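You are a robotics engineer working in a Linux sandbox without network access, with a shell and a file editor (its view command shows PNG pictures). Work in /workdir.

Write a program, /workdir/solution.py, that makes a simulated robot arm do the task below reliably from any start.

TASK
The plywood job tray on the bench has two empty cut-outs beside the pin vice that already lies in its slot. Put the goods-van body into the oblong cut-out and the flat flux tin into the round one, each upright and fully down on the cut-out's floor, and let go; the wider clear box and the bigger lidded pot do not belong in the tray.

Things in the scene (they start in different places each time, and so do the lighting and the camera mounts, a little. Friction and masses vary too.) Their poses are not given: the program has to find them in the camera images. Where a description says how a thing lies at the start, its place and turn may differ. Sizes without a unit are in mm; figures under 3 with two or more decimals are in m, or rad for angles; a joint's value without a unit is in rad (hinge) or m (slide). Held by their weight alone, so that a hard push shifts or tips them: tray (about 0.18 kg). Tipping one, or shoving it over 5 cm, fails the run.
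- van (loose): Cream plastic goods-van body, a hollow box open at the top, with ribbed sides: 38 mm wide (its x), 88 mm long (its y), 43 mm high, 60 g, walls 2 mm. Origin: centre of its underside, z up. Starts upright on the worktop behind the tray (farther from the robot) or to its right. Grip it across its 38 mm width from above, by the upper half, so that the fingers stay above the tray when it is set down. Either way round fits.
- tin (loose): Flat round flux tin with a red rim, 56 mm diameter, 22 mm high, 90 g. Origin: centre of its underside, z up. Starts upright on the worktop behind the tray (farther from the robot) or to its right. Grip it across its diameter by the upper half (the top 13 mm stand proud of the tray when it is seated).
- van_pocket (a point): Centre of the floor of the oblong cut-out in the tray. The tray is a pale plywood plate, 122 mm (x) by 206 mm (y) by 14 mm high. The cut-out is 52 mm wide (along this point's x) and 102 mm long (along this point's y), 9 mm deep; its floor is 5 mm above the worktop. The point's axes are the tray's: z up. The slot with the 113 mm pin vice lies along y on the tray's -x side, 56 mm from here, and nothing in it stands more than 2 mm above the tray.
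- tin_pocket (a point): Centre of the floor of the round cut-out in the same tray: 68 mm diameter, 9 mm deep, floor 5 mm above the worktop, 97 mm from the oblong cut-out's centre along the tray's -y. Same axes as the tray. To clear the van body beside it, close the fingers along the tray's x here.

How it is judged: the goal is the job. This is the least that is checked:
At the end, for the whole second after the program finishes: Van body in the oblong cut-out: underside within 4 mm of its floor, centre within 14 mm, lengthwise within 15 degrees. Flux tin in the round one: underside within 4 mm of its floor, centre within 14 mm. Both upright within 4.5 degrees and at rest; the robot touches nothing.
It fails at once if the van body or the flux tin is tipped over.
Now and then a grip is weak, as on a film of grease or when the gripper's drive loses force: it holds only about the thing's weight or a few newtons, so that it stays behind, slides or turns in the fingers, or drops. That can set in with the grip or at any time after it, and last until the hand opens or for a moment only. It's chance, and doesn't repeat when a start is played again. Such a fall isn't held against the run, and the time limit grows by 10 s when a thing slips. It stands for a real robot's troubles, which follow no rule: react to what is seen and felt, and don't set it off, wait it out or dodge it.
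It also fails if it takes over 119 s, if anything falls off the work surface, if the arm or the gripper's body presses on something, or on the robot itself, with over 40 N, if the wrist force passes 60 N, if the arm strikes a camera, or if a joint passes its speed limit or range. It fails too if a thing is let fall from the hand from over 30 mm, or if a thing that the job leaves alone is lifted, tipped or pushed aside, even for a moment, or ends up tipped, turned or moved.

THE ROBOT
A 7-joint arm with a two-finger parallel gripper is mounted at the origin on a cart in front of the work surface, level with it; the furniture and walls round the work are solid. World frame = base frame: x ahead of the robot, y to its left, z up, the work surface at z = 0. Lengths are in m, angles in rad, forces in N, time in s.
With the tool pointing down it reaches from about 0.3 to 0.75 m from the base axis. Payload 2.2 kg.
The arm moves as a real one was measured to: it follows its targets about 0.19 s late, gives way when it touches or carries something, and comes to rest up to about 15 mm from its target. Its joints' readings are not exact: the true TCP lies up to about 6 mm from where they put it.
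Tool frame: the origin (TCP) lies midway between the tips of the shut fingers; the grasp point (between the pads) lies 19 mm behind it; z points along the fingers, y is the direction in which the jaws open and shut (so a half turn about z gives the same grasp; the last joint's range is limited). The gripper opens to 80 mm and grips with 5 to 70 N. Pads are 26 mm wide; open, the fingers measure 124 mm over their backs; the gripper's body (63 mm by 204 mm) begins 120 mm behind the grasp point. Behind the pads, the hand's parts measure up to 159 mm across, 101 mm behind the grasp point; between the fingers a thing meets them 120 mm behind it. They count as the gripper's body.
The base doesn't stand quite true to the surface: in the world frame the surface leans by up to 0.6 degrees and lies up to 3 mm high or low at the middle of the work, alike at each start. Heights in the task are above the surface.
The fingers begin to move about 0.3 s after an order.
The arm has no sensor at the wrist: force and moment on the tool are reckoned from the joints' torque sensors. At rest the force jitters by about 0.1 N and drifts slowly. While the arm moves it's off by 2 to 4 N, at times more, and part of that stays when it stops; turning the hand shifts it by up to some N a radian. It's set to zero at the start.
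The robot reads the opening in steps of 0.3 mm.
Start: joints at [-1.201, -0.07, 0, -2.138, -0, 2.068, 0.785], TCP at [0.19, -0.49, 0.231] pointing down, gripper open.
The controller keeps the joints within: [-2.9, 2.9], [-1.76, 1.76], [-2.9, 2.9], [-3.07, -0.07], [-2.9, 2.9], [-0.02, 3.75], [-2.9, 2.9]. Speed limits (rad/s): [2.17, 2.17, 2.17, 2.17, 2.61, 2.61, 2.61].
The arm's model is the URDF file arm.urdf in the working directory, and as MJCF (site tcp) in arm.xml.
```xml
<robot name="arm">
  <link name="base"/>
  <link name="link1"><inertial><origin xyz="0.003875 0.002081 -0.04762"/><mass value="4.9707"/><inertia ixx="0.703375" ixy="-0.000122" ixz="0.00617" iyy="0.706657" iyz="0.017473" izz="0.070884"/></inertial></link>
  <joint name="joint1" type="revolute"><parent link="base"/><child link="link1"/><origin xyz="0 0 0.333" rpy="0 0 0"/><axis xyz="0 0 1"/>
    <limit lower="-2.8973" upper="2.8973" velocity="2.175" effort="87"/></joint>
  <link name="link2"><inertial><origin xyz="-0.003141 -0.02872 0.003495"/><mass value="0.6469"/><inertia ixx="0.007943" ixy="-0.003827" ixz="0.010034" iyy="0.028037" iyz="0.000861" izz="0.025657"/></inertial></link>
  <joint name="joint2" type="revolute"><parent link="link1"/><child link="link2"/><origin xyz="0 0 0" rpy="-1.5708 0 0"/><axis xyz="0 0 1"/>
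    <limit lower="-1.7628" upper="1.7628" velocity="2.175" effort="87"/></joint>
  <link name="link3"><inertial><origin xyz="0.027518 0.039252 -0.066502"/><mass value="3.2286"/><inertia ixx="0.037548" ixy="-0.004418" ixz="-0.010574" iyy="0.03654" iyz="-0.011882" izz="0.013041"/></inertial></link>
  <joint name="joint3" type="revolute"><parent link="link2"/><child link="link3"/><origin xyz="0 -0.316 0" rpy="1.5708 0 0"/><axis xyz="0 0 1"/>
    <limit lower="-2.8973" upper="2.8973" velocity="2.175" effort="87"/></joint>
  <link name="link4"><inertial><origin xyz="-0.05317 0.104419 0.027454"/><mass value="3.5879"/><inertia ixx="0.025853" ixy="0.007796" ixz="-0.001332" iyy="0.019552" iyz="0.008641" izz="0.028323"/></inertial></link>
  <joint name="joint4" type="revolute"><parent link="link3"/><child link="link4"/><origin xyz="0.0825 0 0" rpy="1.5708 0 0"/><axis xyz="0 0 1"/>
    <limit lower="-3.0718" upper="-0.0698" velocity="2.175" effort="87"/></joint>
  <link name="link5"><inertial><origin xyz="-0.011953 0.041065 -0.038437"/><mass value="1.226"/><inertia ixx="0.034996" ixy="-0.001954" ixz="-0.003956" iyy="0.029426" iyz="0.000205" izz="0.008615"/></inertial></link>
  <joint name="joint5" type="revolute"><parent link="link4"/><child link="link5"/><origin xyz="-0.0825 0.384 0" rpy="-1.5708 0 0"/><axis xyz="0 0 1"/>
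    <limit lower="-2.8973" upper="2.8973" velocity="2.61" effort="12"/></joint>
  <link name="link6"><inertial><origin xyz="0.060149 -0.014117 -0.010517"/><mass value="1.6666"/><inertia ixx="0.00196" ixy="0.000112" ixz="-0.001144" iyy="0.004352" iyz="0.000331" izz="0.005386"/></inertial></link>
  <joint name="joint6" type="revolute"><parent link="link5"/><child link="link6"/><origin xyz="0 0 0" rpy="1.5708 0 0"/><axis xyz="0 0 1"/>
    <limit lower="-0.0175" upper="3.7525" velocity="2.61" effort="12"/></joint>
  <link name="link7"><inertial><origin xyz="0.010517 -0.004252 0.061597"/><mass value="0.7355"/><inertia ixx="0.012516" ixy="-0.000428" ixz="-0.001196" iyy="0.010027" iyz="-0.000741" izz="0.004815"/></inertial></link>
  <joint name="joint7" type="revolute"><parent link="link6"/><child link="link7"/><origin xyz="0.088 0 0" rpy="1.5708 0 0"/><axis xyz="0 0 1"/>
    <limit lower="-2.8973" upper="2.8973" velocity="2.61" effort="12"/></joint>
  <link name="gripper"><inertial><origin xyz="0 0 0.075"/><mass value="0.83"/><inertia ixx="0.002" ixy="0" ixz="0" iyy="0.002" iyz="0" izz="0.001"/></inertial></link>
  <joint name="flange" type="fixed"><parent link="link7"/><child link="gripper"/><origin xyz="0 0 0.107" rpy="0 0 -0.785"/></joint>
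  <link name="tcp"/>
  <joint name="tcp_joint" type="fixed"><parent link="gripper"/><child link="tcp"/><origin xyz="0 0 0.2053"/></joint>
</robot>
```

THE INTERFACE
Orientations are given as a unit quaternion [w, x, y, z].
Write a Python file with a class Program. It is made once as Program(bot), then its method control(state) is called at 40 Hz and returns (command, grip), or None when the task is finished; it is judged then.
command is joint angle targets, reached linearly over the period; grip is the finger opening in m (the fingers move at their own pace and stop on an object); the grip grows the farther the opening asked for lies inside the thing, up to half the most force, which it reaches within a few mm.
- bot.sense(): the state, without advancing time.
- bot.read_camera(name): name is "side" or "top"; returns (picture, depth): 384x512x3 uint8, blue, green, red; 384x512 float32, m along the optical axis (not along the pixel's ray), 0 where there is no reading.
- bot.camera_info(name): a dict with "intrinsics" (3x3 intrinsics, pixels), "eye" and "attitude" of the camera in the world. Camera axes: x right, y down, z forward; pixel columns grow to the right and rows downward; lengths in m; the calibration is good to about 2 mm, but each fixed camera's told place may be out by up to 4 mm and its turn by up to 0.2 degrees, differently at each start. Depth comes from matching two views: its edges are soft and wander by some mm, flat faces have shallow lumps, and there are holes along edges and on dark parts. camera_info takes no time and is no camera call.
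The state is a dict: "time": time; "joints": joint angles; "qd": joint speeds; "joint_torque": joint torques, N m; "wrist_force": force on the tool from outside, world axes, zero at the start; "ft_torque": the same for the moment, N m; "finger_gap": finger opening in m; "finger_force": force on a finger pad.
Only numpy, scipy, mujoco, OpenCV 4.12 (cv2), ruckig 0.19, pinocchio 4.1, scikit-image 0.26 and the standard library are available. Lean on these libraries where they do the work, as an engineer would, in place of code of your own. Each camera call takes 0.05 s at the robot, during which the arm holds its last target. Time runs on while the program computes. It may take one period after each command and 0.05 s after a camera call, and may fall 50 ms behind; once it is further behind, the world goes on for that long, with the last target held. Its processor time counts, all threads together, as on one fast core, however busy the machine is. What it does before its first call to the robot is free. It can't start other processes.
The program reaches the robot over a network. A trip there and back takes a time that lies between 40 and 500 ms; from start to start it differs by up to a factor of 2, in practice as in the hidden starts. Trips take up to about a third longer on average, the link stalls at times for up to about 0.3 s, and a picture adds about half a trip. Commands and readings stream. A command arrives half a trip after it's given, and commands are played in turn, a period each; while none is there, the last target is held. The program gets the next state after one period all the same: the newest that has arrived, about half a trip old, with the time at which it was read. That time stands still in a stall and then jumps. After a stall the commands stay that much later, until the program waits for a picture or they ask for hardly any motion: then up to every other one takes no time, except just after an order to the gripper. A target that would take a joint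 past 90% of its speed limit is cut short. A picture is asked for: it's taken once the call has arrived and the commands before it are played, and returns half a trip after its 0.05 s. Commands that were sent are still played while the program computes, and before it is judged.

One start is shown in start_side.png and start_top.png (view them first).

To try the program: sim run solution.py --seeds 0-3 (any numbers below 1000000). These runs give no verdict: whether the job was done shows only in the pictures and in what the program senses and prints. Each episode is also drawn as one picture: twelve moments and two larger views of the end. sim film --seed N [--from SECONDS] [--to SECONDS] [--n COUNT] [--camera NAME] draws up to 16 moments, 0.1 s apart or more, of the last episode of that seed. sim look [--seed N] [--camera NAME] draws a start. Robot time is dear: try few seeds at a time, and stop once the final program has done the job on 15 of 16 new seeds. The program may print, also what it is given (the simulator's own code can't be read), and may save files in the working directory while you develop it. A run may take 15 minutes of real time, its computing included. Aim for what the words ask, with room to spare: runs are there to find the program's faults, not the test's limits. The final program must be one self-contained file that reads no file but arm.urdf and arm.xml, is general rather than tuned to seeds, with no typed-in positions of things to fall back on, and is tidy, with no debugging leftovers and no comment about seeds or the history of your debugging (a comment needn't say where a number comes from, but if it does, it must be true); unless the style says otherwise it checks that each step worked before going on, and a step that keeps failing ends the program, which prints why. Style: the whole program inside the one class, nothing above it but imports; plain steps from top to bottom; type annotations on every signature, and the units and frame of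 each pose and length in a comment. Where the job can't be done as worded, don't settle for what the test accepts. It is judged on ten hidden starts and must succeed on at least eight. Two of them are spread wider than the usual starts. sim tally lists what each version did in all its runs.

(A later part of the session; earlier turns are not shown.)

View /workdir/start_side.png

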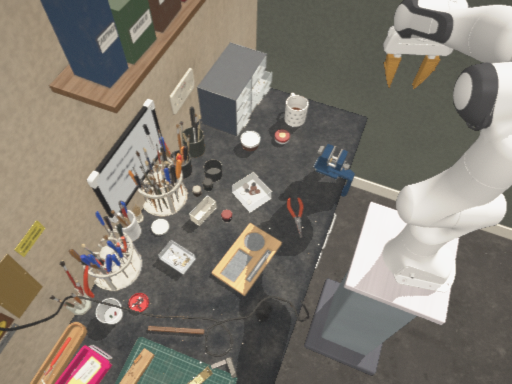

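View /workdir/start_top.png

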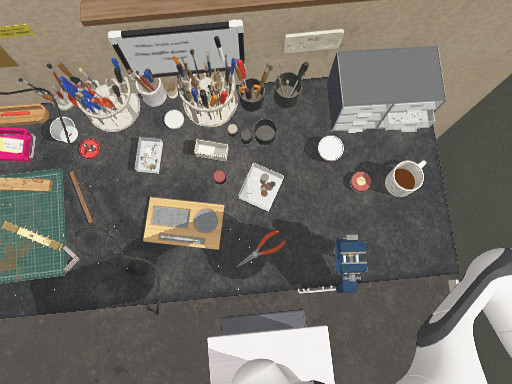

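```bash
cd /workdir && sim tally; ls -la; md5sum solution.py
```

```bash
cd /workdir && sed -n 1,400p solution.py
```

```bash
cd /workdir && sed -n 401,820p solution.py
```

```text
versions 1-1: 8 runs
version 2, dev/exp1.py: 1 runs, on seeds 0; peak wrist force 16 N, highest fall 9 mm, largest shift of a thing to be left alone 0 mm
version 3, dev/cal.py: 1 runs, on seeds 0; peak wrist force 13 N, highest fall 0 mm, largest shift of a thing to be left alone 0 mm
version 4, dev/dbg.py: 2 runs, on seeds 0-1; peak wrist force 13 N, highest fall 0 mm, largest shift of a thing to be left alone 0 mm
version 5, dev/dbg.py: 4 runs, on seeds 1-4; peak wrist force 11 N, highest fall 0 mm, largest shift of a thing to be left alone 0 mm
version 6, dev/capture.py: 24 runs, on seeds 100-123; peak wrist force 0 N, highest fall 0 mm, largest shift of a thing to be left alone 0 mm
version 7, dev/dbg.py: 4 runs, on seeds 112-115; peak wrist force 12 N, highest fall 0 mm, largest shift of a thing to be left alone 0 mm
version 8, dev/dbg.py: 1 runs, on seeds 115; peak wrist force 12 N, highest fall 0 mm, largest shift of a thing to be left alone 0 mm
version 9, dev/droptest.py: 3 runs, on seeds 5-7; peak wrist force 11 N, highest fall 7 mm, largest shift of a thing to be left alone 0 mm
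version 10, dev/droptest.py: 3 runs, on seeds 6-8; peak wrist force 10 N, highest fall 6 mm, largest shift of a thing to be left alone 0 mm
version 11, dev/rimtest.py: 4 runs, on seeds 5-8; peak wrist force 11 N, highest fall 0 mm, largest shift of a thing to be left alone 0 mm
version 12, dev/rimtest.py: 3 runs, on seeds 5-6,8; peak wrist force 12 N, highest fall 0 mm, largest shift of a thing to be left alone 0 mm
version 13, solution.py as it stands: 16 runs, on seeds 2000-2015; peak wrist force 16 N, highest fall 1 mm, largest shift of a thing to be left alone 0 mm
total 708
drwxr-xr-x  5 agent agent   4096 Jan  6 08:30 .
drwxr-xr-x 23 root  root    4096 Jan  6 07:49 ..
-rw-r--r--  1 agent agent   3568 Jan  1  1970 arm.urdf
-rw-r--r--  1 agent agent   2538 Jan  1  1970 arm.xml
drwxr-xr-x  2 agent agent   4096 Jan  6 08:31 data
drwxr-xr-x  2 agent agent   4096 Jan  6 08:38 dev
drwxr-xr-x  2 agent agent   4096 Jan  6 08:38 pics
-rw-r--r--  1 agent agent  50500 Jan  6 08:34 solution.py
-rw-r--r--  1 agent agent 290155 Jan  1  1970 start_side.png
-rw-r--r--  1 agent agent 350349 Jan  1  1970 start_top.png
82019df678cf08e15be6915edf0b9881  solution.py
```

```text
from collections.abc import Callable, Generator
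from itertools import product
from operator import itemgetter
from types import SimpleNamespace
from typing import Any

import cv2
import mujoco
import numpy as np
from scipy.interpolate import BPoly
from scipy.optimize import differential_evolution, least_squares
from scipy.spatial.transform import Rotation


class Program:
    """Puts the flux tin and the van body into their cut-outs in the job tray.

    Lengths are in m, angles in rad, forces in N and times in s. Frames:
      world  the robot's base frame, as its joint readings give it;
      bench  x and y as the cameras see them, z the height above the worktop;
      own    a thing's frame: origin at the centre of its underside, z up;
      hand   origin at the TCP, x the way the jaws shut, z from the fingertips to the wrist.
    A thing's pose is [x, y, z, roll, pitch, yaw]. The hand's pose is [x, y, z, yaw, lean]: it points
    down, but for a lean about its y axis that keeps its body off tall things.
    Bare numbers that stand for lengths are in m, in the frame of the pose or points they go with.
    Each step is a generator that yields once per control period.
    """

    Step = Generator[None, None, Any]

    class StepFailed(Exception):
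        """A step did not have the effect it should have had."""

    PERIOD = 0.025  # s
    TRIES = 5  # per thing
    TRY_TIME = 27.0  # s, about what one try and its check take

    # Half sizes along x and y in m, in the thing's own frame.
    TRAY_HALF = np.array([0.061, 0.103])
    VAN_HALF = np.array([0.019, 0.044])
    OBLONG_HALF = np.array([0.026, 0.051])
    SLOT_HALF = np.array([0.0095, 0.0625])
    # Centres of the cut-outs in m, in the tray's own frame.
    OBLONG_CENTRE = np.array([0.013, 0.039])
    ROUND_CENTRE = np.array([0.013, -0.058])
    SLOT_CENTRE = np.array([-0.043, 0.0])
    # Radii, and heights above the underside, in m.
    ROUND_RADIUS, TIN_RADIUS, LABEL_RADIUS = 0.034, 0.028, 0.013
    TRAY_HEIGHT, FLOOR_HEIGHT, VAN_HEIGHT, TIN_HEIGHT = 0.014, 0.005, 0.043, 0.022

    # Weights on blue, green and red that bring out each material; ANY takes any change of colour.
    WOOD_ON_GREY, WOOD_ON_BLACK = (-0.9, 0.5, 0.55), (-0.55, 0.4, 0.5)
    RED, ORANGE, WHITE, ANY = (0.6, -1.2, 0.6), (-1.5, 1.5, 0), (1, 0, 0), (0, 0, 0)

    # The searched part of the worktop: x and y in m, bench frame.
    CELL = 0.004
    GRID = np.stack(np.meshgrid(np.arange(0.24, 0.80, CELL), np.arange(-0.56, 0.56, CELL), indexing="ij"), -1)

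    # Boxes round the open hand, from the fingertips up to the wrist: half size along x,
    # half size along y and height of the underside, in m, hand frame.
    HAND_BOXES = np.array([[0.049, 0.013, 0.0], [0.055, 0.013, 0.012], [0.062, 0.013, 0.026],
                           [0.070, 0.013, 0.042], [0.080, 0.02, 0.06], [0.102, 0.032, 0.139]])
    OPEN = 0.08  # m
    TRAVEL_HEIGHT = 0.14  # m, bench frame: above the bench's clutter, with the wrist below the shelf

    # A model of the arm's give that fits where it comes to rest: springs at the joints (N m/rad)
    # and at the flange (N/m, N m/rad), dry friction in the joints (N m), and a sag force (N).
    JOINT_STIFFNESS = np.diag([40.0, 30, 50, 25, 35, 25, 10])
    FLANGE_STIFFNESS = np.diag([400.0, 400, 400, 15, 15, 15])
    FRICTION = np.array([0.65, 0.8, 0.25, 0.65, 0.2, 0.72, 0.28])
    SAG = 2.0

    def __init__(self, bot: Any) -> None:
        """Load the arm's model and note where the arm starts."""
        self.model = mujoco.MjModel.from_xml_path("arm.xml")
        self.data = mujoco.MjData(self.model)
        # width: across the grip; grip_height: of the fingertips above the underside; half: half sizes (m, own frame).
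        # pocket: its cut-out's centre (m, tray's own frame); least_match: the worst match that counts as seeing it.
        # doubt: how far the cameras may misjudge its height (m), roll and pitch (rad).
        # lookalikes: the merit and pose (bench frame) of the runners-up in the first pictures.
        self.things = [
            SimpleNamespace(name="flux tin", is_round=True, width=2 * self.TIN_RADIUS, height=self.TIN_HEIGHT,
                            grip_height=0.012, half=np.full(2, self.TIN_RADIUS), pocket=self.ROUND_CENTRE,
                            edges=self.tin_edges, candidates=self.tin_candidates, least_match=0.08,
                            doubt=np.array([0.0035, 0.1, 0.13]), tries=0, felt_floor=False, lookalikes=[]),
            SimpleNamespace(name="van body", is_round=False, width=2 * self.VAN_HALF[0], height=self.VAN_HEIGHT,
                            grip_height=0.025, half=self.VAN_HALF, pocket=self.OBLONG_CENTRE,
                            edges=self.van_edges, candidates=self.van_candidates, least_match=0.12,
                            doubt=np.array([0.0065, 0.08, 0.2]), tries=0, felt_floor=False, lookalikes=[])]
        self.bot = bot
        self.state = bot.sense()
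        self.joints = self.state["joints"].copy()  # rad, where the joints should be
        self.hand = self.measured_hand()  # where the hand should be, world frame
        self.park = self.hand[:3].copy()  # m, world frame: the start, out of both cameras' way
        self.grip = self.OPEN  # m, the opening asked for
        self.heading = np.zeros(7)  # which way each joint last moved, -1 to 1
        self.trim = np.zeros(7)  # N m, what the model of the arm misses
        self.miss = np.zeros(7)  # rad, the resting error that the next move takes out
        self.picture_times: list[float] = []  # s, how long the camera calls took
        self.to_bench: dict[str, np.ndarray] = {}  # per camera, 4x4 from its told world frame to the bench frame
        self.gains: dict[str, np.ndarray] = {}  # per camera, the colour gains that make the worktop a set grey
        self.slope = np.zeros(2)  # the worktop's rise along x and y, world frame
        self.offset = np.zeros(3)  # m, world minus bench coordinates, apart from the slope
        self.tray_offset: np.ndarray | None = None  # m, its x and y at the tray, once learnt
        self.cameras_aligned = self.height_known = False
        self.time_limit = 119.0  # s
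        self.steps = self.job()

    def control(self, state: dict[str, Any]) -> tuple[np.ndarray, float] | None:
        """Advance the job by one period; returns the joint targets (rad) and the opening (m), or None at the end."""
        self.state = state
        try:
            next(self.steps)
        except StopIteration:
            return None
        except self.StepFailed as failure:
            print(f"Stopped: {failure}.")
            return None
        return self.command(), self.grip

    # ---------------------------------------------------------------- the job

    def job(self) -> Step:
        """Look, put the next thing in its place, and look again until both are seen seated."""
        scene = self.survey()
        while waiting := [thing for thing in self.things if not self.is_seated(thing, scene)]:
            thing = waiting[0]
            if thing.tries == self.TRIES:
                raise self.StepFailed(f"the {thing.name} is not known to be seated after {self.TRIES} tries")
            if self.state["time"] + self.TRY_TIME > self.time_limit:
                raise self.StepFailed(f"the {thing.name} is not known to be seated and time has run short")
            thing.tries += 1
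            thing.felt_floor = placed = False
            try:
                grasp, self.grip = self.choose_grasp(thing, scene)
                yield from self.reach(thing, scene, grasp)
                yield from self.grasp(thing, scene)
                yield from self.carry(thing, scene)
                yield from self.set_down(thing, scene)
                placed = True
            except self.StepFailed as failure:
                print(f"{self.state['time']:.1f} s: {failure}; looking again.")
            yield from self.withdraw(thing)
            aimed_at = self.pocket_pose(thing, scene)  # bench frame
            scene = self.survey()
            if placed:
                # Where the thing has landed tells how far the arm is out at the tray, less so after a bad landing.
                most = 0.005 if thing.felt_floor else 0.002  # m
                self.tray_offset = self.offset[:2] - np.clip((scene.poses[thing.name] - aimed_at)[:2], -most, most)
                self.offset[:2] = self.tray_offset
        print("Done: the van body and the flux tin are seated in the tray.")

    def survey(self) -> SimpleNamespace:
        """The scene, from up to three pairs of pictures."""
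        for _ in range(2):
            try:
                return self.read_scene()
            except self.StepFailed as failure:
                print(f"{self.state['time']:.1f} s: {failure}; looking again.")
        return self.read_scene()

    def read_scene(self) -> SimpleNamespace:
        """Find the tray, both things and everything that stands on the bench (bench frame)."""
        shots = {name: self.take_picture(name) for name in ("top", "side")}
        if not self.cameras_aligned:
            self.align_cameras(shots)
        views = [self.view(name, shot) for name, shot in shots.items()]
        scene = SimpleNamespace(tray=self.fit_tray(views, self.rough_tray(views[0])), poses={}, eye=views[0].eye)
        for thing in self.things:
            scene.poses[thing.name] = self.find_thing(thing, views, scene)
        points = views[0].points.reshape(-1, 3)
        points = points[((points > [0.24, -0.6, 0.008]) & (points < [1.0, 0.6, 0.3])).all(axis=1)]  # m, bench frame
        is_tray = (self.tray_distance(points[:, :2], scene.tray) < 0.008) & (points[:, 2] < self.TRAY_HEIGHT + 0.007)
        scene.obstacles = points[~is_tray]  # m, bench frame
        return scene

    def is_seated(self, thing: SimpleNamespace, scene: SimpleNamespace) -> bool:
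        """Whether the thing was felt on its cut-out's floor and is seen upright with its whole underside inside."""
        pose, pocket = scene.poses[thing.name], self.pocket_pose(thing, scene)  # bench frame; overhang in m
        if thing.is_round:
            overhang = np.linalg.norm(pose[:2] - pocket[:2]) + self.TIN_RADIUS - self.ROUND_RADIUS
        else:
            corners = pose[:2] + self.turn(thing.half * [[1, 1], [1, -1], [-1, 1], [-1, -1]], pose[5])
            overhang = self.box_distance(self.turn(corners - pocket[:2], -pocket[5]), self.OBLONG_HALF).max()
        level = pose[2] == self.FLOOR_HEIGHT and not pose[3:5].any()
        return bool(thing.felt_floor and level and overhang < 0)

    def choose_grasp(self, thing: SimpleNamespace, scene: SimpleNamespace) -> tuple[np.ndarray, float]:
        """The hand pose (bench frame) and opening (m) that grip the thing with room round the hand."""
        pose = scene.poses[thing.name]
        centre = self.point_above(pose, thing.grip_height)  # m, bench frame, like the points round it
        # Keep 12 mm above what the depth picture shows, and 1 mm above the tray, whose height is known.
        on_tray = self.GRID[(self.tray_distance(self.GRID, scene.tray) < 0.002)
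                            & (np.linalg.norm(self.GRID - centre[:2], axis=-1) < 0.09)]
        others = np.vstack([self.obstacles_near(thing, scene, centre[:2], 0.16) + [0, 0, 0.012],
                            np.c_[on_tray, np.full(len(on_tray), self.TRAY_HEIGHT + 0.001)]])
        if thing.is_round:
            yaws, shifts, leans = scene.tray[5] + np.radians(np.arange(-180, 180, 10)), [0.0], [0.0]
        else:
            yaws, shifts = pose[5] + np.array([0, np.pi]), [0.0, -0.01, 0.01, -0.02, 0.02]  # m along the van
            leans = np.radians([0, -5, 5, -10, 10, -15, 15])
        yaws = [yaw for yaw in self.wrap(yaws) if abs(self.wrist_angle(centre[:2], yaw)) < 2.6]
        options = []  # merit (m), room round the hand (m, enough from 16 mm on), grasp, opening
        for yaw, shift, lean in product(yaws, shifts, leans):
            grasp = np.r_[centre[:2] + self.turn(np.array([0, shift]), yaw), centre[2], yaw, lean]
            local = self.in_hand_frame(others, grasp)  # m, hand frame
            local = local[(local[:, 2] > 0) & (np.abs(local[:, 1]) < 0.055)]
            beside = local[:, 2:] > self.HAND_BOXES[:, 2]
            for opening in np.arange(self.OPEN, thing.width + 0.015 + 0.04 * abs(lean), -0.008):
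                halves = self.HAND_BOXES[:, :2].copy()
                halves[:-1, 0] -= (self.OPEN - opening) / 2
                room = self.box_distance(local[:, None, :2], halves)[beside].min(initial=0.016)
                drawback = 0.003 * abs(yaw) + 0.5 * abs(shift) + 0.06 * abs(lean) + 0.3 * (self.OPEN - opening)
                options.append((room + min(room, 0.01) - drawback, room, grasp, opening))
        _, room, grasp, opening = max(options, key=itemgetter(0))
        if room < -0.004:
            raise self.StepFailed(f"there is no room for the hand round the {thing.name}")
        return grasp, opening

    def reach(self, thing: SimpleNamespace, scene: SimpleNamespace, grasp: np.ndarray) -> Step:
        """Bring the open fingers to the grasp (bench frame), correcting the arm by sight and touch."""
        top = grasp[2] - thing.grip_height + thing.height  # m, bench frame, like the heights below
        yield from self.move([self.to_world(self.at_height(grasp, self.TRAVEL_HEIGHT))], speed=0.6)
        yield from self.move([self.to_world(self.at_height(grasp, top + 0.028))], speed=0.18)
        yield from self.rest(learn=False)
        sight_line = self.sight_fingers(scene.tray)
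        yield from self.arrive(self.to_world(self.at_height(grasp, top + 0.01)), tolerance=0.0035)
        if not self.height_known:
            # Touch the worktop once, on both sides of the thing, to learn the fingertips' true height.
            yield from self.move([self.to_world(self.at_height(grasp, 0.012))], speed=0.08)
            felt = yield from self.press_down(self.to_world(self.at_height(grasp, -0.014))[2])
            error = self.to_bench_frame(self.measured_hand())[2]  # m
            if not felt or abs(error) > 0.011:
                raise self.StepFailed(f"the fingers did not find the worktop beside the {thing.name}")
            self.offset += sight_line * error / sight_line[2]
            self.height_known = True
        yield from self.arrive(self.to_world(grasp), tolerance=0.002, speed=0.06)

    def grasp(self, thing: SimpleNamespace, scene: SimpleNamespace) -> Step:
        """Shut the fingers on the thing, check the gap (m) and the force, and note where it sits in them."""
        for _ in range(3):
            yield from self.set_fingers(thing.width - 0.02)
            if not -0.011 < self.state["finger_gap"] - thing.width < 0.006:
                raise self.StepFailed(f"the fingers did not shut on the {thing.name}")
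            if self.state["finger_force"] > 27:  # N; a sound grip gives 35
                break
            print(f"{self.state['time']:.1f} s: the grip on the {thing.name} is weak; gripping again.")
            yield from self.set_fingers(thing.width + 0.012)
        else:
            raise self.StepFailed(f"the grip on the {thing.name} stays weak")
        pose, hand = scene.poses[thing.name], self.to_bench_frame(self.measured_hand())  # bench frame
        # The jaws have centred the part that they hold; along them the thing is where it was seen.
        across = self.turn(pose[:2] - self.point_above(pose, thing.grip_height)[:2], -hand[3])[0]
        along = self.turn(pose[:2] - hand[:2], -hand[3])[1]
        # From the TCP to the thing's origin: m, along the hand frame's axes without its lean.
        thing.in_hand = np.array([across, along, pose[2] - hand[2]])
        thing.lean = self.hand[4]  # rad, kept until it is set down, so that the thing stays upright
        # Pads that lie flat on a thing sink in by 1.4 mm or more; a wider gap means that they hold it askew.
        thing.askew = thing.lean == 0 and self.state["finger_gap"] > thing.width - 0.0011

    def carry(self, thing: SimpleNamespace, scene: SimpleNamespace) -> Step:
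        """Lift the thing and take it to above its cut-out, low and over clear ground."""
        if self.tray_offset is not None:
            self.offset[:2] = self.tray_offset
        start = self.to_bench_frame(self.hand)  # start, end and via are hand poses, bench frame
        end = self.hand_over(thing, self.pocket_pose(thing, scene))
        via = self.choose_route(thing, scene, start, end)
        yield from self.move([self.to_world(self.at_height(start, via[2]))], speed=0.1, held=thing)
        yield from self.move([self.to_world(via), self.to_world(self.at_height(end, via[2]))], speed=0.25, held=thing)

    def set_down(self, thing: SimpleNamespace, scene: SimpleNamespace) -> Step:
        """Centre the thing over its cut-out and lower it until it bears on the floor."""
        pocket = self.pocket_pose(thing, scene)  # bench frame
        if thing.is_round:
            # The red lid shows well between the fingers. The van is half hidden there, so it
            # relies on the offset that placing the tin has taught.
            hover = self.hand_over(thing, pocket) + [0, 0, 0.02, 0, 0]  # m, bench frame
            yield from self.move([self.to_world(hover)], speed=0.08, held=thing)
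            yield from self.rest()
            self.sight_held(thing)
        seat = self.to_world(self.hand_over(thing, pocket))  # world frame: stop 16 mm above, then aim 8 mm below
        yield from self.arrive(self.at_height(seat, seat[2] + 0.016), tolerance=0.0015, held=thing)
        bears = yield from self.press_down(seat[2] - 0.008)
        self.check_held(thing)
        # Touching down high means that it has met the tray's top or has slid in the fingers.
        thing.felt_floor = bears and self.measured_hand()[2] - seat[2] < 0.004 and not thing.askew
        if not thing.felt_floor:
            print(f"{self.state['time']:.1f} s: the {thing.name} did not touch down cleanly; it will be seated again.")
        # Ease off the push, with the fingertips above the tray so that they can open (m, world frame).
        above_tray = self.to_world(self.at_height(self.hand, self.TRAY_HEIGHT + 0.0015))[2]
        yield from self.move([self.at_height(self.hand, max(self.measured_hand()[2] - 0.002, above_tray))], speed=0.05)
        yield from self.rest(learn=False)

    def withdraw(self, thing: SimpleNamespace) -> Step:
        """Let go by opening 16 mm wider than the thing, rise and clear the cameras' view."""
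        yield from self.set_fingers(max(thing.width + 0.016, min(self.state["finger_gap"], self.OPEN)))
        raised = self.at_height(self.hand, max(self.hand[2], self.TRAVEL_HEIGHT))  # world frame
        yield from self.move([raised], speed=0.2)
        yield from self.move([np.r_[self.park, np.clip(raised[3], -0.5, 0.5), 0]], speed=0.7)

    # ---------------------------------------------------------------- planning

    def pocket_pose(self, thing: SimpleNamespace, scene: SimpleNamespace) -> np.ndarray:
        """The pose (bench frame) of the floor of the thing's cut-out."""
        return np.r_[scene.tray[:2] + self.turn(thing.pocket, scene.tray[5]), self.FLOOR_HEIGHT, 0, 0, scene.tray[5]]

    def hand_over(self, thing: SimpleNamespace, pocket: np.ndarray) -> np.ndarray:
        """The hand pose that seats the held thing in the pocket (both bench frame)."""
        yaws = self.wrap(pocket[5] + np.array([0, np.pi]))
        yaw = yaws[np.argmin(np.abs(self.wrist_angle(pocket[:2], yaws)))]
        return np.r_[pocket[:2] - self.turn(thing.in_hand[:2], yaw), pocket[2] - thing.in_hand[2], yaw, thing.lean]

    def choose_route(self, thing: SimpleNamespace, scene: SimpleNamespace,
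                     start: np.ndarray, end: np.ndarray) -> np.ndarray:
        """The control pose of a level, low curve between two hand poses (all bench frame)."""
        boxes = np.vstack([self.HAND_BOXES, np.r_[thing.half + [0, abs(thing.in_hand[1])], thing.in_hand[2]]])
        across = self.turn(end[:2] - start[:2], np.pi / 2)
        routes = []
        for bend in (0, -0.25, 0.25, -0.5, 0.5):
            via = (start + end) / 2 + np.r_[bend * across, 0, 0, 0]
            path = BPoly(np.array([start, via, end])[:, None], [0, 1])(np.linspace(0, 1, 16))
            heights = []  # m, bench frame: the lowest at which the TCP can pass each point of the path
            for hand in path:
                others = self.obstacles_near(thing, scene, hand[:2], 0.13)
                others[:, 2] += np.minimum(0.5 * others[:, 2], 0.015)  # thin walls read low in the depth picture
                local = self.in_hand_frame(others, hand)
                below = self.box_distance(local[:, None, :2], boxes[:, :2]) < 0.008
                heights.append((hand[2] + local[:, 2:] - boxes[:, 2])[below].max(initial=start[2]))
            height = max(max(heights) + 0.015, self.TRAY_HEIGHT + 0.02 - thing.in_hand[2])
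            cramped = np.linalg.norm(path[:, :2], axis=1).min() < 0.33  # m from the base axis
            routes.append((height + np.mean(heights) + 0.01 * abs(bend) + cramped, self.at_height(via, height)))
        return min(routes, key=itemgetter(0))[1]

    def obstacles_near(self, thing: SimpleNamespace, scene: SimpleNamespace,
                       centre: np.ndarray, radius: float) -> np.ndarray:
        """The points within a radius of centre that are not the thing's own (m, bench frame)."""
        pose = scene.poses[thing.name]
        points = scene.obstacles[np.linalg.norm(scene.obstacles[:, :2] - centre, axis=1) < radius]
        # The depth picture smears a thing along the rays that pass through it or close by.
        rays, gaps = points - scene.eye, []
        for height in (0, thing.height / 2, thing.height):
            centre_line = self.point_above(pose, height)
            passing = scene.eye[:2] + rays[:, :2] * (centre_line[2] - scene.eye[2]) / rays[:, 2:]
            local = self.turn(passing - centre_line[:2], -pose[5])
            gaps.append(np.linalg.norm(local, axis=1) - self.TIN_RADIUS if thing.is_round
                        else self.box_distance(local, thing.half))
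        return points[(np.min(gaps, axis=0) > 0.013) | (points[:, 2] > pose[2] + thing.height + 0.012)]

    def tray_distance(self, xy: np.ndarray, tray: np.ndarray) -> np.ndarray:
        """Signed level distance (m) from points to a tray at this pose (both bench frame)."""
        return self.box_distance(self.turn(xy - tray[:2], -tray[5]), self.TRAY_HALF)

    # ---------------------------------------------------------------- seeing

    def take_picture(self, name: str) -> SimpleNamespace:
        """A picture with its 3x4 projection, and the eye and each pixel's point (m) in the told world frame."""
        asked = self.bot.sense()["time"]
        picture, depth = self.bot.read_camera(name)
        self.state = self.bot.sense()
        self.picture_times.append(self.state["time"] - asked)
        info = self.bot.camera_info(name)
        lens = info["intrinsics"] @ Rotation.from_quat(info["attitude"], scalar_first=True).as_matrix().T
        rows, columns = np.indices(depth.shape)
        rays = np.dstack([columns, rows, np.ones_like(rows)]) @ np.linalg.inv(lens).T
        depth = cv2.medianBlur(depth, 3)
        points = info["eye"] + rays * np.where(depth > 0, depth, np.nan)[..., None]
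        return SimpleNamespace(colour=cv2.GaussianBlur(picture.astype(np.float32), (0, 0), 0.6), points=points,
                               eye=info["eye"], projection=lens @ np.c_[np.eye(3), -info["eye"]])

    def view(self, name: str, shot: SimpleNamespace) -> SimpleNamespace:
        """The same picture, white-balanced and with its geometry (m) in the bench frame."""
        linear, shift = self.to_bench[name][:3, :3], self.to_bench[name][:3, 3]
        return SimpleNamespace(colour=shot.colour * self.gains[name], points=shot.points @ linear.T + shift,
                               eye=linear @ shot.eye + shift,
                               projection=shot.projection @ np.linalg.inv(self.to_bench[name]))

    def align_cameras(self, shots: dict[str, SimpleNamespace]) -> None:
        """Level and white-balance each camera on the worktop, then make both agree on the tray's place."""
        def above_plane(plane: np.ndarray, points: np.ndarray) -> np.ndarray:
            """Heights (m) of points above the plane z = a x + b y + c, in the camera's told world frame."""
            return points[:, 2] - points[:, :2] @ plane[:2] - plane[2]

        planes = []
        for name, shot in shots.items():
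            low = (np.abs(shot.points - [0.5, 0, 0]) < [0.22, 0.42, 0.018]).all(axis=-1)  # m, within reach
            self.gains[name] = np.float32(80 / np.median(shot.colour[low], axis=0))
            points = shot.points[low][::9]
            planes.append(least_squares(above_plane, np.zeros(3), loss="cauchy", f_scale=0.002, args=(points,)).x)
            self.to_bench[name] = np.eye(4)
            self.to_bench[name][2, [0, 1, 3]] = -planes[-1]
        self.slope, self.offset[2] = np.mean(planes, axis=0)[:2], np.mean(planes, axis=0)[2]
        rough = self.rough_tray(self.view("top", shots["top"]))
        trays = {name: self.fit_tray([self.view(name, shot)], rough) for name, shot in shots.items()}
        for name, tray in trays.items():
            self.to_bench[name][:2, 3] = np.mean(list(trays.values()), axis=0)[:2] - tray[:2]
        self.cameras_aligned = True

    def rough_tray(self, view: SimpleNamespace) -> np.ndarray:
        """The tray's rough pose, bench frame."""
        def pattern(xy: np.ndarray) -> np.ndarray:
```

```text
            """1 on the wood, 0 in the cut-outs and just outside; xy in m, own frame."""
            outside = self.box_distance(xy, self.TRAY_HALF)
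            wood = ((outside < 0) & (self.box_distance(xy - self.OBLONG_CENTRE, self.OBLONG_HALF) > 0)
                    & (self.box_distance(xy - self.SLOT_CENTRE, self.SLOT_HALF) > 0)
                    & (np.linalg.norm(xy - self.ROUND_CENTRE, axis=-1) > self.ROUND_RADIUS))
            return np.where(outside < 0.012, wood, np.nan)

        wood = np.clip(self.plan_view(view, view.colour, self.TRAY_HEIGHT) @ self.WOOD_ON_GREY, 20, 60)
        return self.search(wood, 6, pattern, 0.135, np.radians(np.arange(-180, 180, 10)), 1)[0][0]

    def fit_tray(self, views: list[SimpleNamespace], rough: np.ndarray) -> np.ndarray:
        """The tray's pose, from a rough one (both bench frame)."""
        pose, score = self.fit(self.tray_edges, views, rough, [0.018, 0.018, 0, 0, 0, 0.15])
        if score < 0.2:
            raise self.StepFailed("the tray is not to be seen")
        return pose

    def find_thing(self, thing: SimpleNamespace, views: list[SimpleNamespace], scene: SimpleNamespace) -> np.ndarray:
        """The thing's pose, bench frame."""
        turn = 0 if thing.is_round else 0.25  # rad
        fits = []
        for guess, match in thing.candidates(views[0]):
            guess[2] = 0.009  # m, midway between the heights at which it may lie
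            pose, score = self.fit(thing.edges, views, guess, [0.012, 0.012, 0.012, 0, 0, turn])
            # What matched in the same place (m) before the thing was moved is something else.
            known = [merit for merit, other in thing.lookalikes if np.linalg.norm(other[:2] - pose[:2]) < 0.025]
            fits.append((match * score - max(known, default=0), pose))
        (merit, pose), *others = sorted(fits, key=itemgetter(0), reverse=True)
        if merit < thing.least_match:
            raise self.StepFailed(f"the {thing.name} is not to be seen upright on the bench")
        if thing.tries == 0 and not thing.lookalikes:
            thing.lookalikes = others
        pose[2] = 0.009
        pose, score = self.fit(thing.edges, views, pose, [0.014, 0.014, 0.014, 0.4, 0.4, turn / 3])

        # If it may well lie level on the worktop, in a cut-out or on the tray, that known height gives a better fit.
        if self.tray_distance(pose[:2], scene.tray) > 0:
            support, doubt = 0.0, thing.doubt * [2, 1, 1]
        else:
            in_pocket = np.linalg.norm(pose[:2] - self.pocket_pose(thing, scene)[:2]) < 0.012 and pose[2] < 0.012
            support, doubt = self.FLOOR_HEIGHT if in_pocket else self.TRAY_HEIGHT, thing.doubt
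        level = np.r_[pose[:2], support, 0, 0, pose[5]]
        level, level_score = self.fit(thing.edges, views, level, [0.009, 0.009, 0, 0, 0, turn / 3])
        is_level = (np.abs(pose - level)[2:5] < doubt).all() and level_score > 0.8 * score
        return level if is_level or thing.tries == 0 else pose

    def tin_candidates(self, view: SimpleNamespace) -> list[tuple[np.ndarray, float]]:
        """Rough poses (bench frame) of raised red rings of the tin's size."""
        def pattern(xy: np.ndarray) -> np.ndarray:
            """1 on the red rim, 0 on the label and just outside; xy in m, own frame."""
            radius = np.linalg.norm(xy, axis=-1)
            return np.where(radius < 0.038, (radius > self.LABEL_RADIUS) & (radius < self.TIN_RADIUS), np.nan)

        red = np.clip(self.plan_view(view, view.colour, self.TIN_HEIGHT) @ self.RED, -25, 35)
        heights = cv2.blur(self.plan_view(view, np.nan_to_num(view.points[..., 2]), self.TIN_HEIGHT), (7, 7))
        return self.search(red * (heights > 0.012), 9, pattern, 0.04, np.zeros(1), 3)

    def van_candidates(self, view: SimpleNamespace) -> list[tuple[np.ndarray, float]]:
        """Rough poses (bench frame) of walls standing in an oblong of the van's size."""
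        def pattern(xy: np.ndarray) -> np.ndarray:
            """1 on the walls, falling to 0 inside and outside; xy in m, own frame."""
            outside = self.box_distance(xy, self.VAN_HALF)
            return np.where(outside < 0.018, np.exp(-(outside / 0.008) ** 2), np.nan)

        heights = self.plan_view(view, np.nan_to_num(view.points[..., 2]), 0.025)
        return self.search(heights, 0.004, pattern, 0.068, np.radians(np.arange(-90, 90, 10)), 4)

    def sight_fingers(self, tray: np.ndarray) -> np.ndarray:
        """Correct the offset by where the fingers are seen; returns the line of sight (m, bench frame)."""
        view = self.view("side", self.take_picture("side"))
        hand = self.to_bench_frame(self.measured_hand())
        # Shaded plywood has the fingers' colour, so pixels that look towards the tray do not count.
        rays = view.points - view.eye
        behind = view.eye[:2] + rays[..., :2] * (self.TRAY_HEIGHT / 2 - view.eye[2]) / rays[..., 2:]
        view.colour[~(self.tray_distance(behind, tray) > 0.008) & np.isfinite(rays[..., 2])] = np.nan
        guess = np.r_[hand[:3], 0, hand[4], hand[3]]
        pose, score = self.fit(self.finger_edges, [view], guess, [0.018, 0.018, 0, 0, 0, 0])
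        if score < 0.17:
            return np.array([0.0, 0.0, 1.0])
        self.offset += guess[:3] - pose[:3]
        return view.eye - pose[:3]

    def sight_held(self, thing: SimpleNamespace) -> None:
        """Correct the offset (m) by where the thing held over the tray is seen (bench frame)."""
        view = self.view("side", self.take_picture("side"))
        self.check_held(thing)
        hand = self.to_bench_frame(self.measured_hand())
        guess = np.r_[hand[:2] + self.turn(thing.in_hand[:2], hand[3]), hand[2] + thing.in_hand[2], 0, 0, hand[3]]
        pose, score = self.fit(thing.edges, [view], guess, [0.012, 0.012, 0, 0, 0, 0])
        if score > 0.07:
            self.offset += guess[:3] - pose[:3]
            self.tray_offset = self.offset[:2].copy()

    def plan_view(self, view: SimpleNamespace, image: np.ndarray, height: float) -> np.ndarray:
        """An image resampled on the grid at this height (m, bench frame)."""
        return self.sample(view, image, np.dstack([self.GRID, np.full(self.GRID.shape[:2], height)]))

    @staticmethod
    def sample(view: SimpleNamespace, image: np.ndarray, points: np.ndarray) -> np.ndarray:
        """An image's values at a 2-d array of points (m, bench frame)."""
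        pixels = cv2.perspectiveTransform(points.astype(np.float32), view.projection)
        return cv2.remap(image.astype(np.float32, copy=False), pixels, None, cv2.INTER_LINEAR)

    def search(self, plan: np.ndarray, noise: float, pattern: Callable[[np.ndarray], np.ndarray], radius: float,
               yaws: np.ndarray, count: int) -> list[tuple[np.ndarray, float]]:
        """The poses (bench frame) at which a pattern correlates best with a plan view, and how well.

        The pattern lies within the radius (m) and is nan where it does not count; noise is in the plan's unit.
        """
        steps = np.arange(-round(radius / self.CELL), round(radius / self.CELL) + 1) * self.CELL
        xy = np.stack(np.meshgrid(steps, steps, indexing="ij"), -1)
        plan = plan.astype(np.float32)
        matches = np.zeros((len(yaws), *plan.shape))
        for match, yaw in zip(matches, yaws):
            kernel = pattern(self.turn(xy, -yaw))
            window = np.isfinite(kernel) / np.isfinite(kernel).sum()
            variance = cv2.filter2D(plan ** 2, -1, window) - cv2.filter2D(plan, -1, window) ** 2
            kernel = np.nan_to_num(kernel - np.nanmean(kernel)) / np.nanstd(kernel) * window
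            match[:] = cv2.filter2D(plan, -1, kernel) / np.sqrt(np.maximum(variance, 0) + noise ** 2)
        found = []
        for _ in range(count):
            turn, row, column = np.unravel_index(matches.argmax(), matches.shape)
            found.append((np.r_[self.GRID[row, column], 0, 0, 0, yaws[turn]], matches[turn, row, column]))
            matches[:, np.linalg.norm(self.GRID - self.GRID[row, column], axis=-1) < 0.03] = -np.inf
        return found

    def fit(self, edges: Callable[[np.ndarray], np.ndarray], views: list[SimpleNamespace],
            guess: np.ndarray, span: list[float]) -> tuple[np.ndarray, float]:
        """The pose within guess +- span (m, rad, bench frame) at which the edges show best, and a score up to 1."""
        free = np.flatnonzero(span)
        attitude = Rotation.from_euler("xyz", guess[3:])
        models = [edges(attitude.inv().apply(view.eye - guess[:3])) for view in views]

        def cost(changes: np.ndarray) -> np.ndarray:
            """Minus the mean contrast across the edges, for each column of changes to the guess."""
            poses = np.tile(guess, (changes.shape[1], 1))
            poses[:, free] += changes.T
            turns = Rotation.from_euler("xyz", poses[:, 3:]).as_matrix().transpose(0, 2, 1)
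            total = np.zeros(len(poses))
            for view, model in zip(views, models):
                inner, outer = (self.sample(view, view.colour, model[:, end] @ turns + poses[:, None, :3])
                                for end in (0, 1))
                step, weights = inner - outer, model[:, 2]
                contrast = np.where(weights.any(axis=1), np.einsum("pnc,nc->pn", step, weights),
                                    0.5 * np.linalg.norm(step, axis=-1))
                total += np.nan_to_num(np.tanh(contrast / 50)).mean(axis=1)
            return -total / len(views)

        best = differential_evolution(cost, [(-span[i], span[i]) for i in free], popsize=14, maxiter=10 * len(free),
                                      tol=1e-3, seed=0, polish=False, vectorized=True, updating="deferred")
        pose = guess.copy()
        pose[free] += best.x
        return pose, -best.fun

    # An edge model has a row per pair of points that straddle an edge: the point on the brighter
    # side, the point on the other (m, own frame) and the colour weights. eye is in m, own frame.

    def tray_edges(self, eye: np.ndarray) -> np.ndarray:
        """The plate's outline and the rims of both cut-outs, in the own frame."""
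        # Walls are shaded, so the edge of the wood appears about halfway down those that the eye sees.
        points, normals = self.oblong(self.TRAY_HALF, 0.008)
        wall = self.TRAY_HEIGHT / 2 * (normals @ eye[:2] > 0)
        edges = [self.straddle(points, normals, self.TRAY_HEIGHT, self.WOOD_ON_BLACK, wall)]
        for centre, (points, normals) in ((self.OBLONG_CENTRE, self.oblong(self.OBLONG_HALF, 0.008)),
                                          (self.ROUND_CENTRE, self.circle(self.ROUND_RADIUS, 28))):
            wall = (self.TRAY_HEIGHT - self.FLOOR_HEIGHT) / 2 * (normals @ eye[:2] < 0)
            edges.append(self.straddle(centre + points, -normals, self.TRAY_HEIGHT, self.WOOD_ON_GREY, wall))
        return np.vstack(edges)

    def tin_edges(self, eye: np.ndarray) -> np.ndarray:
        """The outline of the red lid, whose side shows towards the eye, and of its label, in the own frame."""
        points, normals = self.circle(self.TIN_RADIUS, 48)
        label, outward = self.circle(self.LABEL_RADIUS, 24)
        return np.vstack([self.straddle(points, normals, self.TIN_HEIGHT, self.RED, 0.006 * (normals @ eye[:2] > 0)),
                          self.straddle(label, -outward, self.TIN_HEIGHT, self.RED)])

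    def van_edges(self, eye: np.ndarray) -> np.ndarray:
        """The lit rim, the visible edges of the lit floor and the outline, in the own frame."""
        wall = 0.002  # m
        points, normals = self.oblong(self.VAN_HALF, 0.004)
        near = normals @ eye[:2] > 0
        far_rim, floor = (points - normals * wall / 2)[~near], points - normals * wall
        at_rim = floor + eye[:2] / eye[2] * (self.VAN_HEIGHT - wall)
        visible = ~near & (self.box_distance(at_rim, self.VAN_HALF - wall) < -0.001)
        floor_edges = self.straddle(floor[visible], normals[visible], wall, self.WHITE)
        floor_edges[:, 0, :2] -= 0.0035 * normals[visible]  # m further in, past a wall's shadow
        edges = [floor_edges, self.straddle(points[near], normals[near], self.VAN_HEIGHT, self.WHITE),
                 self.straddle(points, normals, np.where(near, 0.0, self.VAN_HEIGHT), self.ANY)]
        for outward in (normals[~near], -normals[~near]):
            edges.append(self.straddle(far_rim + 0.002 * outward, outward, self.VAN_HEIGHT, self.WHITE))
        return np.vstack(edges)

    def finger_edges(self, eye: np.ndarray) -> np.ndarray:
        """The outline of the lowest 60 mm of both wedge-shaped orange fingers, in the hand frame."""
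        sight = eye / np.linalg.norm(eye)
        plane = np.linalg.svd(sight[None])[2][1:]  # two axes square to the line of sight
        edges = []
        for side in (-1, 1):
            # The finger's corners, m: 26 mm wide, thickening from the tip upwards.
            corners = np.array([[side * (self.state["finger_gap"] / 2 + back), y, z]
                                for z, thickness in ((0, 0.0035), (0.06, 0.0295))
                                for back in (0, thickness) for y in (-0.013, 0.013)])
            hull = corners[cv2.convexHull((corners @ plane.T).astype(np.float32), returnPoints=False)[:, 0]]
            for first, second in zip(hull, np.roll(hull, -1, axis=0)):
                if min(first[2], second[2]) > 0:
                    continue
                normal = np.cross(second - first, sight)
                normal *= 0.002 * np.sign(normal @ (first - corners.mean(axis=0))) / np.linalg.norm(normal)
                count = int(np.linalg.norm(np.cross(second - first, sight)) / 0.002) + 1
                for share in (np.arange(count) + 0.5) / count:
                    point = first + share * (second - first)
                    edges.append([point - normal, point + normal, self.ORANGE])
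        return np.array(edges)

    @staticmethod
    def straddle(points: np.ndarray, normals: np.ndarray, height: float | np.ndarray,
                 colour: tuple[float, ...], wall: float | np.ndarray = 0.0) -> np.ndarray:
        """Edge rows 2 mm to either side of points at this height, past any wall seen below (m, own frame)."""
        heights = np.broadcast_to(height, len(points))
        return np.stack([np.c_[points - 0.002 * normals, heights], np.c_[points + 0.002 * normals, heights - wall],
                         np.tile(colour, (len(points), 1))], axis=1)

    @staticmethod
    def oblong(half: np.ndarray, spacing: float) -> tuple[np.ndarray, np.ndarray]:
        """Points round an oblong centred on the origin (m), and their outward normals."""
        points, normals = [], []
        for normal in np.array([[1, 0], [-1, 0], [0, 1], [0, -1]]):
            along = np.abs(normal[::-1])
            reach = half @ along - spacing / 2
            for distance in np.linspace(-reach, reach, round(2 * reach / spacing) + 1):
                points.append(normal * half + distance * along)
                normals.append(normal)
        return np.array(points), np.array(normals)

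    @staticmethod
    def circle(radius: float, count: int) -> tuple[np.ndarray, np.ndarray]:
        """Points round a circle centred on the origin (m), and their outward normals."""
        angles = np.arange(count) * 2 * np.pi / count
        normals = np.c_[np.cos(angles), np.sin(angles)]
        return radius * normals, normals

    # ---------------------------------------------------------------- moving

    def move(self, poses: list[np.ndarray], speed: float, held: SimpleNamespace | None = None) -> Step:
        """Move the hand along the Bezier curve with these control poses (world frame); speed is the peak, m/s."""
        controls = np.array([self.hand, *poses])
        curve = BPoly(controls[:, None], [0, 1])
        length = np.linalg.norm(np.diff(controls[:, :3], axis=0), axis=1).sum()
        path = curve(np.linspace(0, 1, 21))
        angles = np.c_[np.arctan2(path[:, 1], path[:, 0]), self.wrist_angle(path[:, :2], path[:, 3])]
        sweep = 20 * np.abs(np.diff(angles, axis=0)).max(axis=0)  # rad, of the first and the last joint
        duration = max(1.875 * max(length / speed, *(sweep / ([1.0, 1.0] if held else [1.35, 1.6]))), 0.4)
        count = int(duration / self.PERIOD)
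        miss, self.miss = self.miss, np.zeros(7)
        for share in np.arange(1, count + 1) / count:
            fading = max(0.0, 1 - share * duration / 0.3)
            self.aim(curve(share ** 3 * (10 - 15 * share + 6 * share ** 2)), fading * miss)
            if held:
                self.check_held(held)
            yield

    def arrive(self, pose: np.ndarray, tolerance: float, speed: float = 0.05,
               held: SimpleNamespace | None = None) -> Step:
        """Move to a pose (world frame) and correct until the hand rests within the tolerance (m)."""
        for _ in range(3):
            yield from self.move([pose], speed, held)
            yield from self.rest()
            error = np.linalg.norm(self.measured_hand()[:3] - pose[:3])
            if error < tolerance:
                return
        if error > 0.005:
            raise self.StepFailed(f"the hand stays {error * 1000:.0f} mm from its target")

    def press_down(self, lowest: float) -> Step:
        """Sink until something bears on the tool or the target is at lowest (m, world z); returns whether it bears."""
        yield from self.move([self.hand], speed=0.05)
        unloaded = force = self.state["wrist_force"][2]
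        while self.hand[2] > lowest and force - unloaded < 5:
            self.aim(self.at_height(self.hand, self.hand[2] - 0.018 * self.PERIOD), np.zeros(7))
            yield
            force += 0.3 * (self.state["wrist_force"][2] - force)
        yield from self.rest(learn=False)
        return self.measured_hand()[2] - self.hand[2] > 0.0025

    def rest(self, learn: bool = True) -> Step:
        """Wait until the arm has played its commands and is still; if it is free, learn from its error."""
        yield from self.wait(self.delay() + 0.2)
        deadline = self.state["time"] + 1.5
        while np.abs(self.state["qd"]).max() > 0.012 and self.state["time"] < deadline:
            yield
        if learn:
            self.miss = self.state["joints"] - self.joints
            trim = self.trim - self.give(self.joints)[0] @ self.miss
            self.trim = np.clip(trim, -2.5 * self.FRICTION, 2.5 * self.FRICTION)
            self.joints = self.state["joints"].copy()

    def set_fingers(self, opening: float) -> Step:
        """Order an opening (m) and wait until the fingers have stopped."""
        self.grip = opening
        yield from self.wait(self.delay() + 0.35)
        for _ in range(12):
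            gap = self.state["finger_gap"]
            yield from self.wait(0.15)
            if abs(self.state["finger_gap"] - gap) < 0.0005:
                return

    def check_held(self, thing: SimpleNamespace) -> None:
        """Fail if the gap (m) shows that the fingers have shut past the thing."""
        if self.state["finger_gap"] < thing.width - 0.013:
            self.time_limit += 10  # s, granted for a slip
            raise self.StepFailed(f"the {thing.name} slipped out of the fingers")

    def wait(self, duration: float) -> Step:
        """Hold the target for this long (s), by the count of periods and by the robot's clock, which can stall."""
        end = self.state["time"] + duration
        for _ in range(round(duration / self.PERIOD)):
            yield
        while self.state["time"] < end - self.PERIOD:
            yield

    def delay(self) -> float:
        """A safe figure (s) for the trip to the robot and back; a picture takes about a trip and a half."""
        return 0.9 * float(np.median(self.picture_times))

    def aim(self, hand: np.ndarray, deviation: np.ndarray) -> None:
        """Set the joints' target to a hand pose (world frame) plus a deviation (rad)."""
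        joints = self.solve_joints(hand) + deviation
        self.heading = np.clip(self.heading + np.clip((joints - self.joints) / 0.0004, -0.5, 0.5), -1, 1)
        self.hand, self.joints = hand, joints

    def command(self) -> np.ndarray:
        """The joints' target (rad), led by as much as friction and sag hold the arm back."""
        stiffness, jacobian = self.give(self.joints)
        torque = self.FRICTION * self.heading + self.SAG * jacobian[2] + self.trim
        return self.joints + np.linalg.solve(stiffness, torque)

    def give(self, joints: np.ndarray) -> tuple[np.ndarray, np.ndarray]:
        """The arm's stiffness matrix (N m/rad) and the flange's Jacobian (world frame)."""
        self.tool_pose(joints)
        jacobian = np.zeros((6, 7))
        mujoco.mj_jacBody(self.model, self.data, jacobian[:3], jacobian[3:], self.model.body("gripper").id)
        return self.JOINT_STIFFNESS + jacobian.T @ self.FLANGE_STIFFNESS @ jacobian, jacobian

    def solve_joints(self, hand: np.ndarray) -> np.ndarray:
        """Joint angles (rad) near the present ones for a hand pose (world frame), with joint 3 at zero."""
        wanted = self.hand_attitude(hand) @ [[0, 1, 0], [1, 0, 0], [0, 0, -1]]  # the tool's axes
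        joints, used, jacobian = self.joints.copy(), [0, 1, 3, 4, 5, 6], np.zeros((6, 7))
        joints[2] = 0
        for _ in range(3):
            position, attitude = self.tool_pose(joints)
            error = np.r_[hand[:3] - position, cv2.Rodrigues(wanted @ attitude.T)[0].ravel()]
            mujoco.mj_jacSite(self.model, self.data, jacobian[:3], jacobian[3:], self.model.site("tcp").id)
            joints[used] += np.linalg.solve(jacobian[:, used], error)
        return joints

    def tool_pose(self, joints: np.ndarray) -> tuple[np.ndarray, np.ndarray]:
        """The TCP's position (m) and rotation matrix in the world frame."""
        self.data.qpos[:] = joints
        mujoco.mj_kinematics(self.model, self.data)
        mujoco.mj_comPos(self.model, self.data)
        site = self.data.site("tcp")
        return site.xpos.copy(), site.xmat.reshape(3, 3).copy()

    def measured_hand(self) -> np.ndarray:
        """The hand's pose by the joint readings, world frame."""
        position, attitude = self.tool_pose(self.state["joints"])
        return np.r_[position, np.arctan2(attitude[1, 1], attitude[0, 1]), -np.arcsin(attitude[2, 1])]

    # ---------------------------------------------------------------- geometry

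    def to_world(self, hand: np.ndarray) -> np.ndarray:
        """A hand pose, from the bench frame to the world frame."""
        return hand + np.r_[self.offset + [0, 0, self.slope @ hand[:2]], 0, 0]

    def to_bench_frame(self, hand: np.ndarray) -> np.ndarray:
        """A hand pose, from the world frame to the bench frame."""
        return hand - np.r_[self.offset + [0, 0, self.slope @ hand[:2]], 0, 0]

    @staticmethod
    def point_above(pose: np.ndarray, height: float) -> np.ndarray:
        """The point (m, bench frame) at this height (m) on the own z axis of a thing at this pose (bench frame)."""
        return pose[:3] + Rotation.from_euler("xyz", pose[3:]).apply([0, 0, height])

    @staticmethod
    def hand_attitude(hand: np.ndarray) -> np.ndarray:
        """The rotation matrix of the hand frame, in the frame of its pose."""
        return Rotation.from_euler("yz", [hand[4], hand[3]]).as_matrix()

    def in_hand_frame(self, points: np.ndarray, hand: np.ndarray) -> np.ndarray:
        """Points (m) in the frame of a hand at this pose (both given in the bench frame)."""
        return (points - hand[:3]) @ self.hand_attitude(hand)

    @staticmethod
    def at_height(hand: np.ndarray, height: float) -> np.ndarray:
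        """The same hand pose at another height (m, in the pose's frame)."""
        return np.r_[hand[:2], height, hand[3:]]

    @staticmethod
    def wrist_angle(xy: np.ndarray, yaw: float | np.ndarray) -> np.ndarray:
        """The last joint's angle (rad) with the hand at xy (m) and yaw (rad), world frame."""
        return np.arctan2(xy[..., 1], xy[..., 0]) - yaw - np.pi / 4

    @staticmethod
    def wrap(angle: np.ndarray) -> np.ndarray:
        """Angles (rad) brought into -pi to pi."""
        return (angle + np.pi) % (2 * np.pi) - np.pi

    @staticmethod
    def turn(xy: np.ndarray, angle: float) -> np.ndarray:
        """Level vectors turned about z by an angle (rad)."""
        return xy @ np.array([[np.cos(angle), np.sin(angle)], [-np.sin(angle), np.cos(angle)]])

    @staticmethod
    def box_distance(xy: np.ndarray, half: np.ndarray) -> np.ndarray:
        """Signed distance (m) from points to an oblong of these half sizes, in the oblong's frame."""
        beyond = np.abs(xy) - half
        return np.linalg.norm(np.maximum(beyond, 0), axis=-1) + np.minimum(beyond.max(axis=-1), 0)
```

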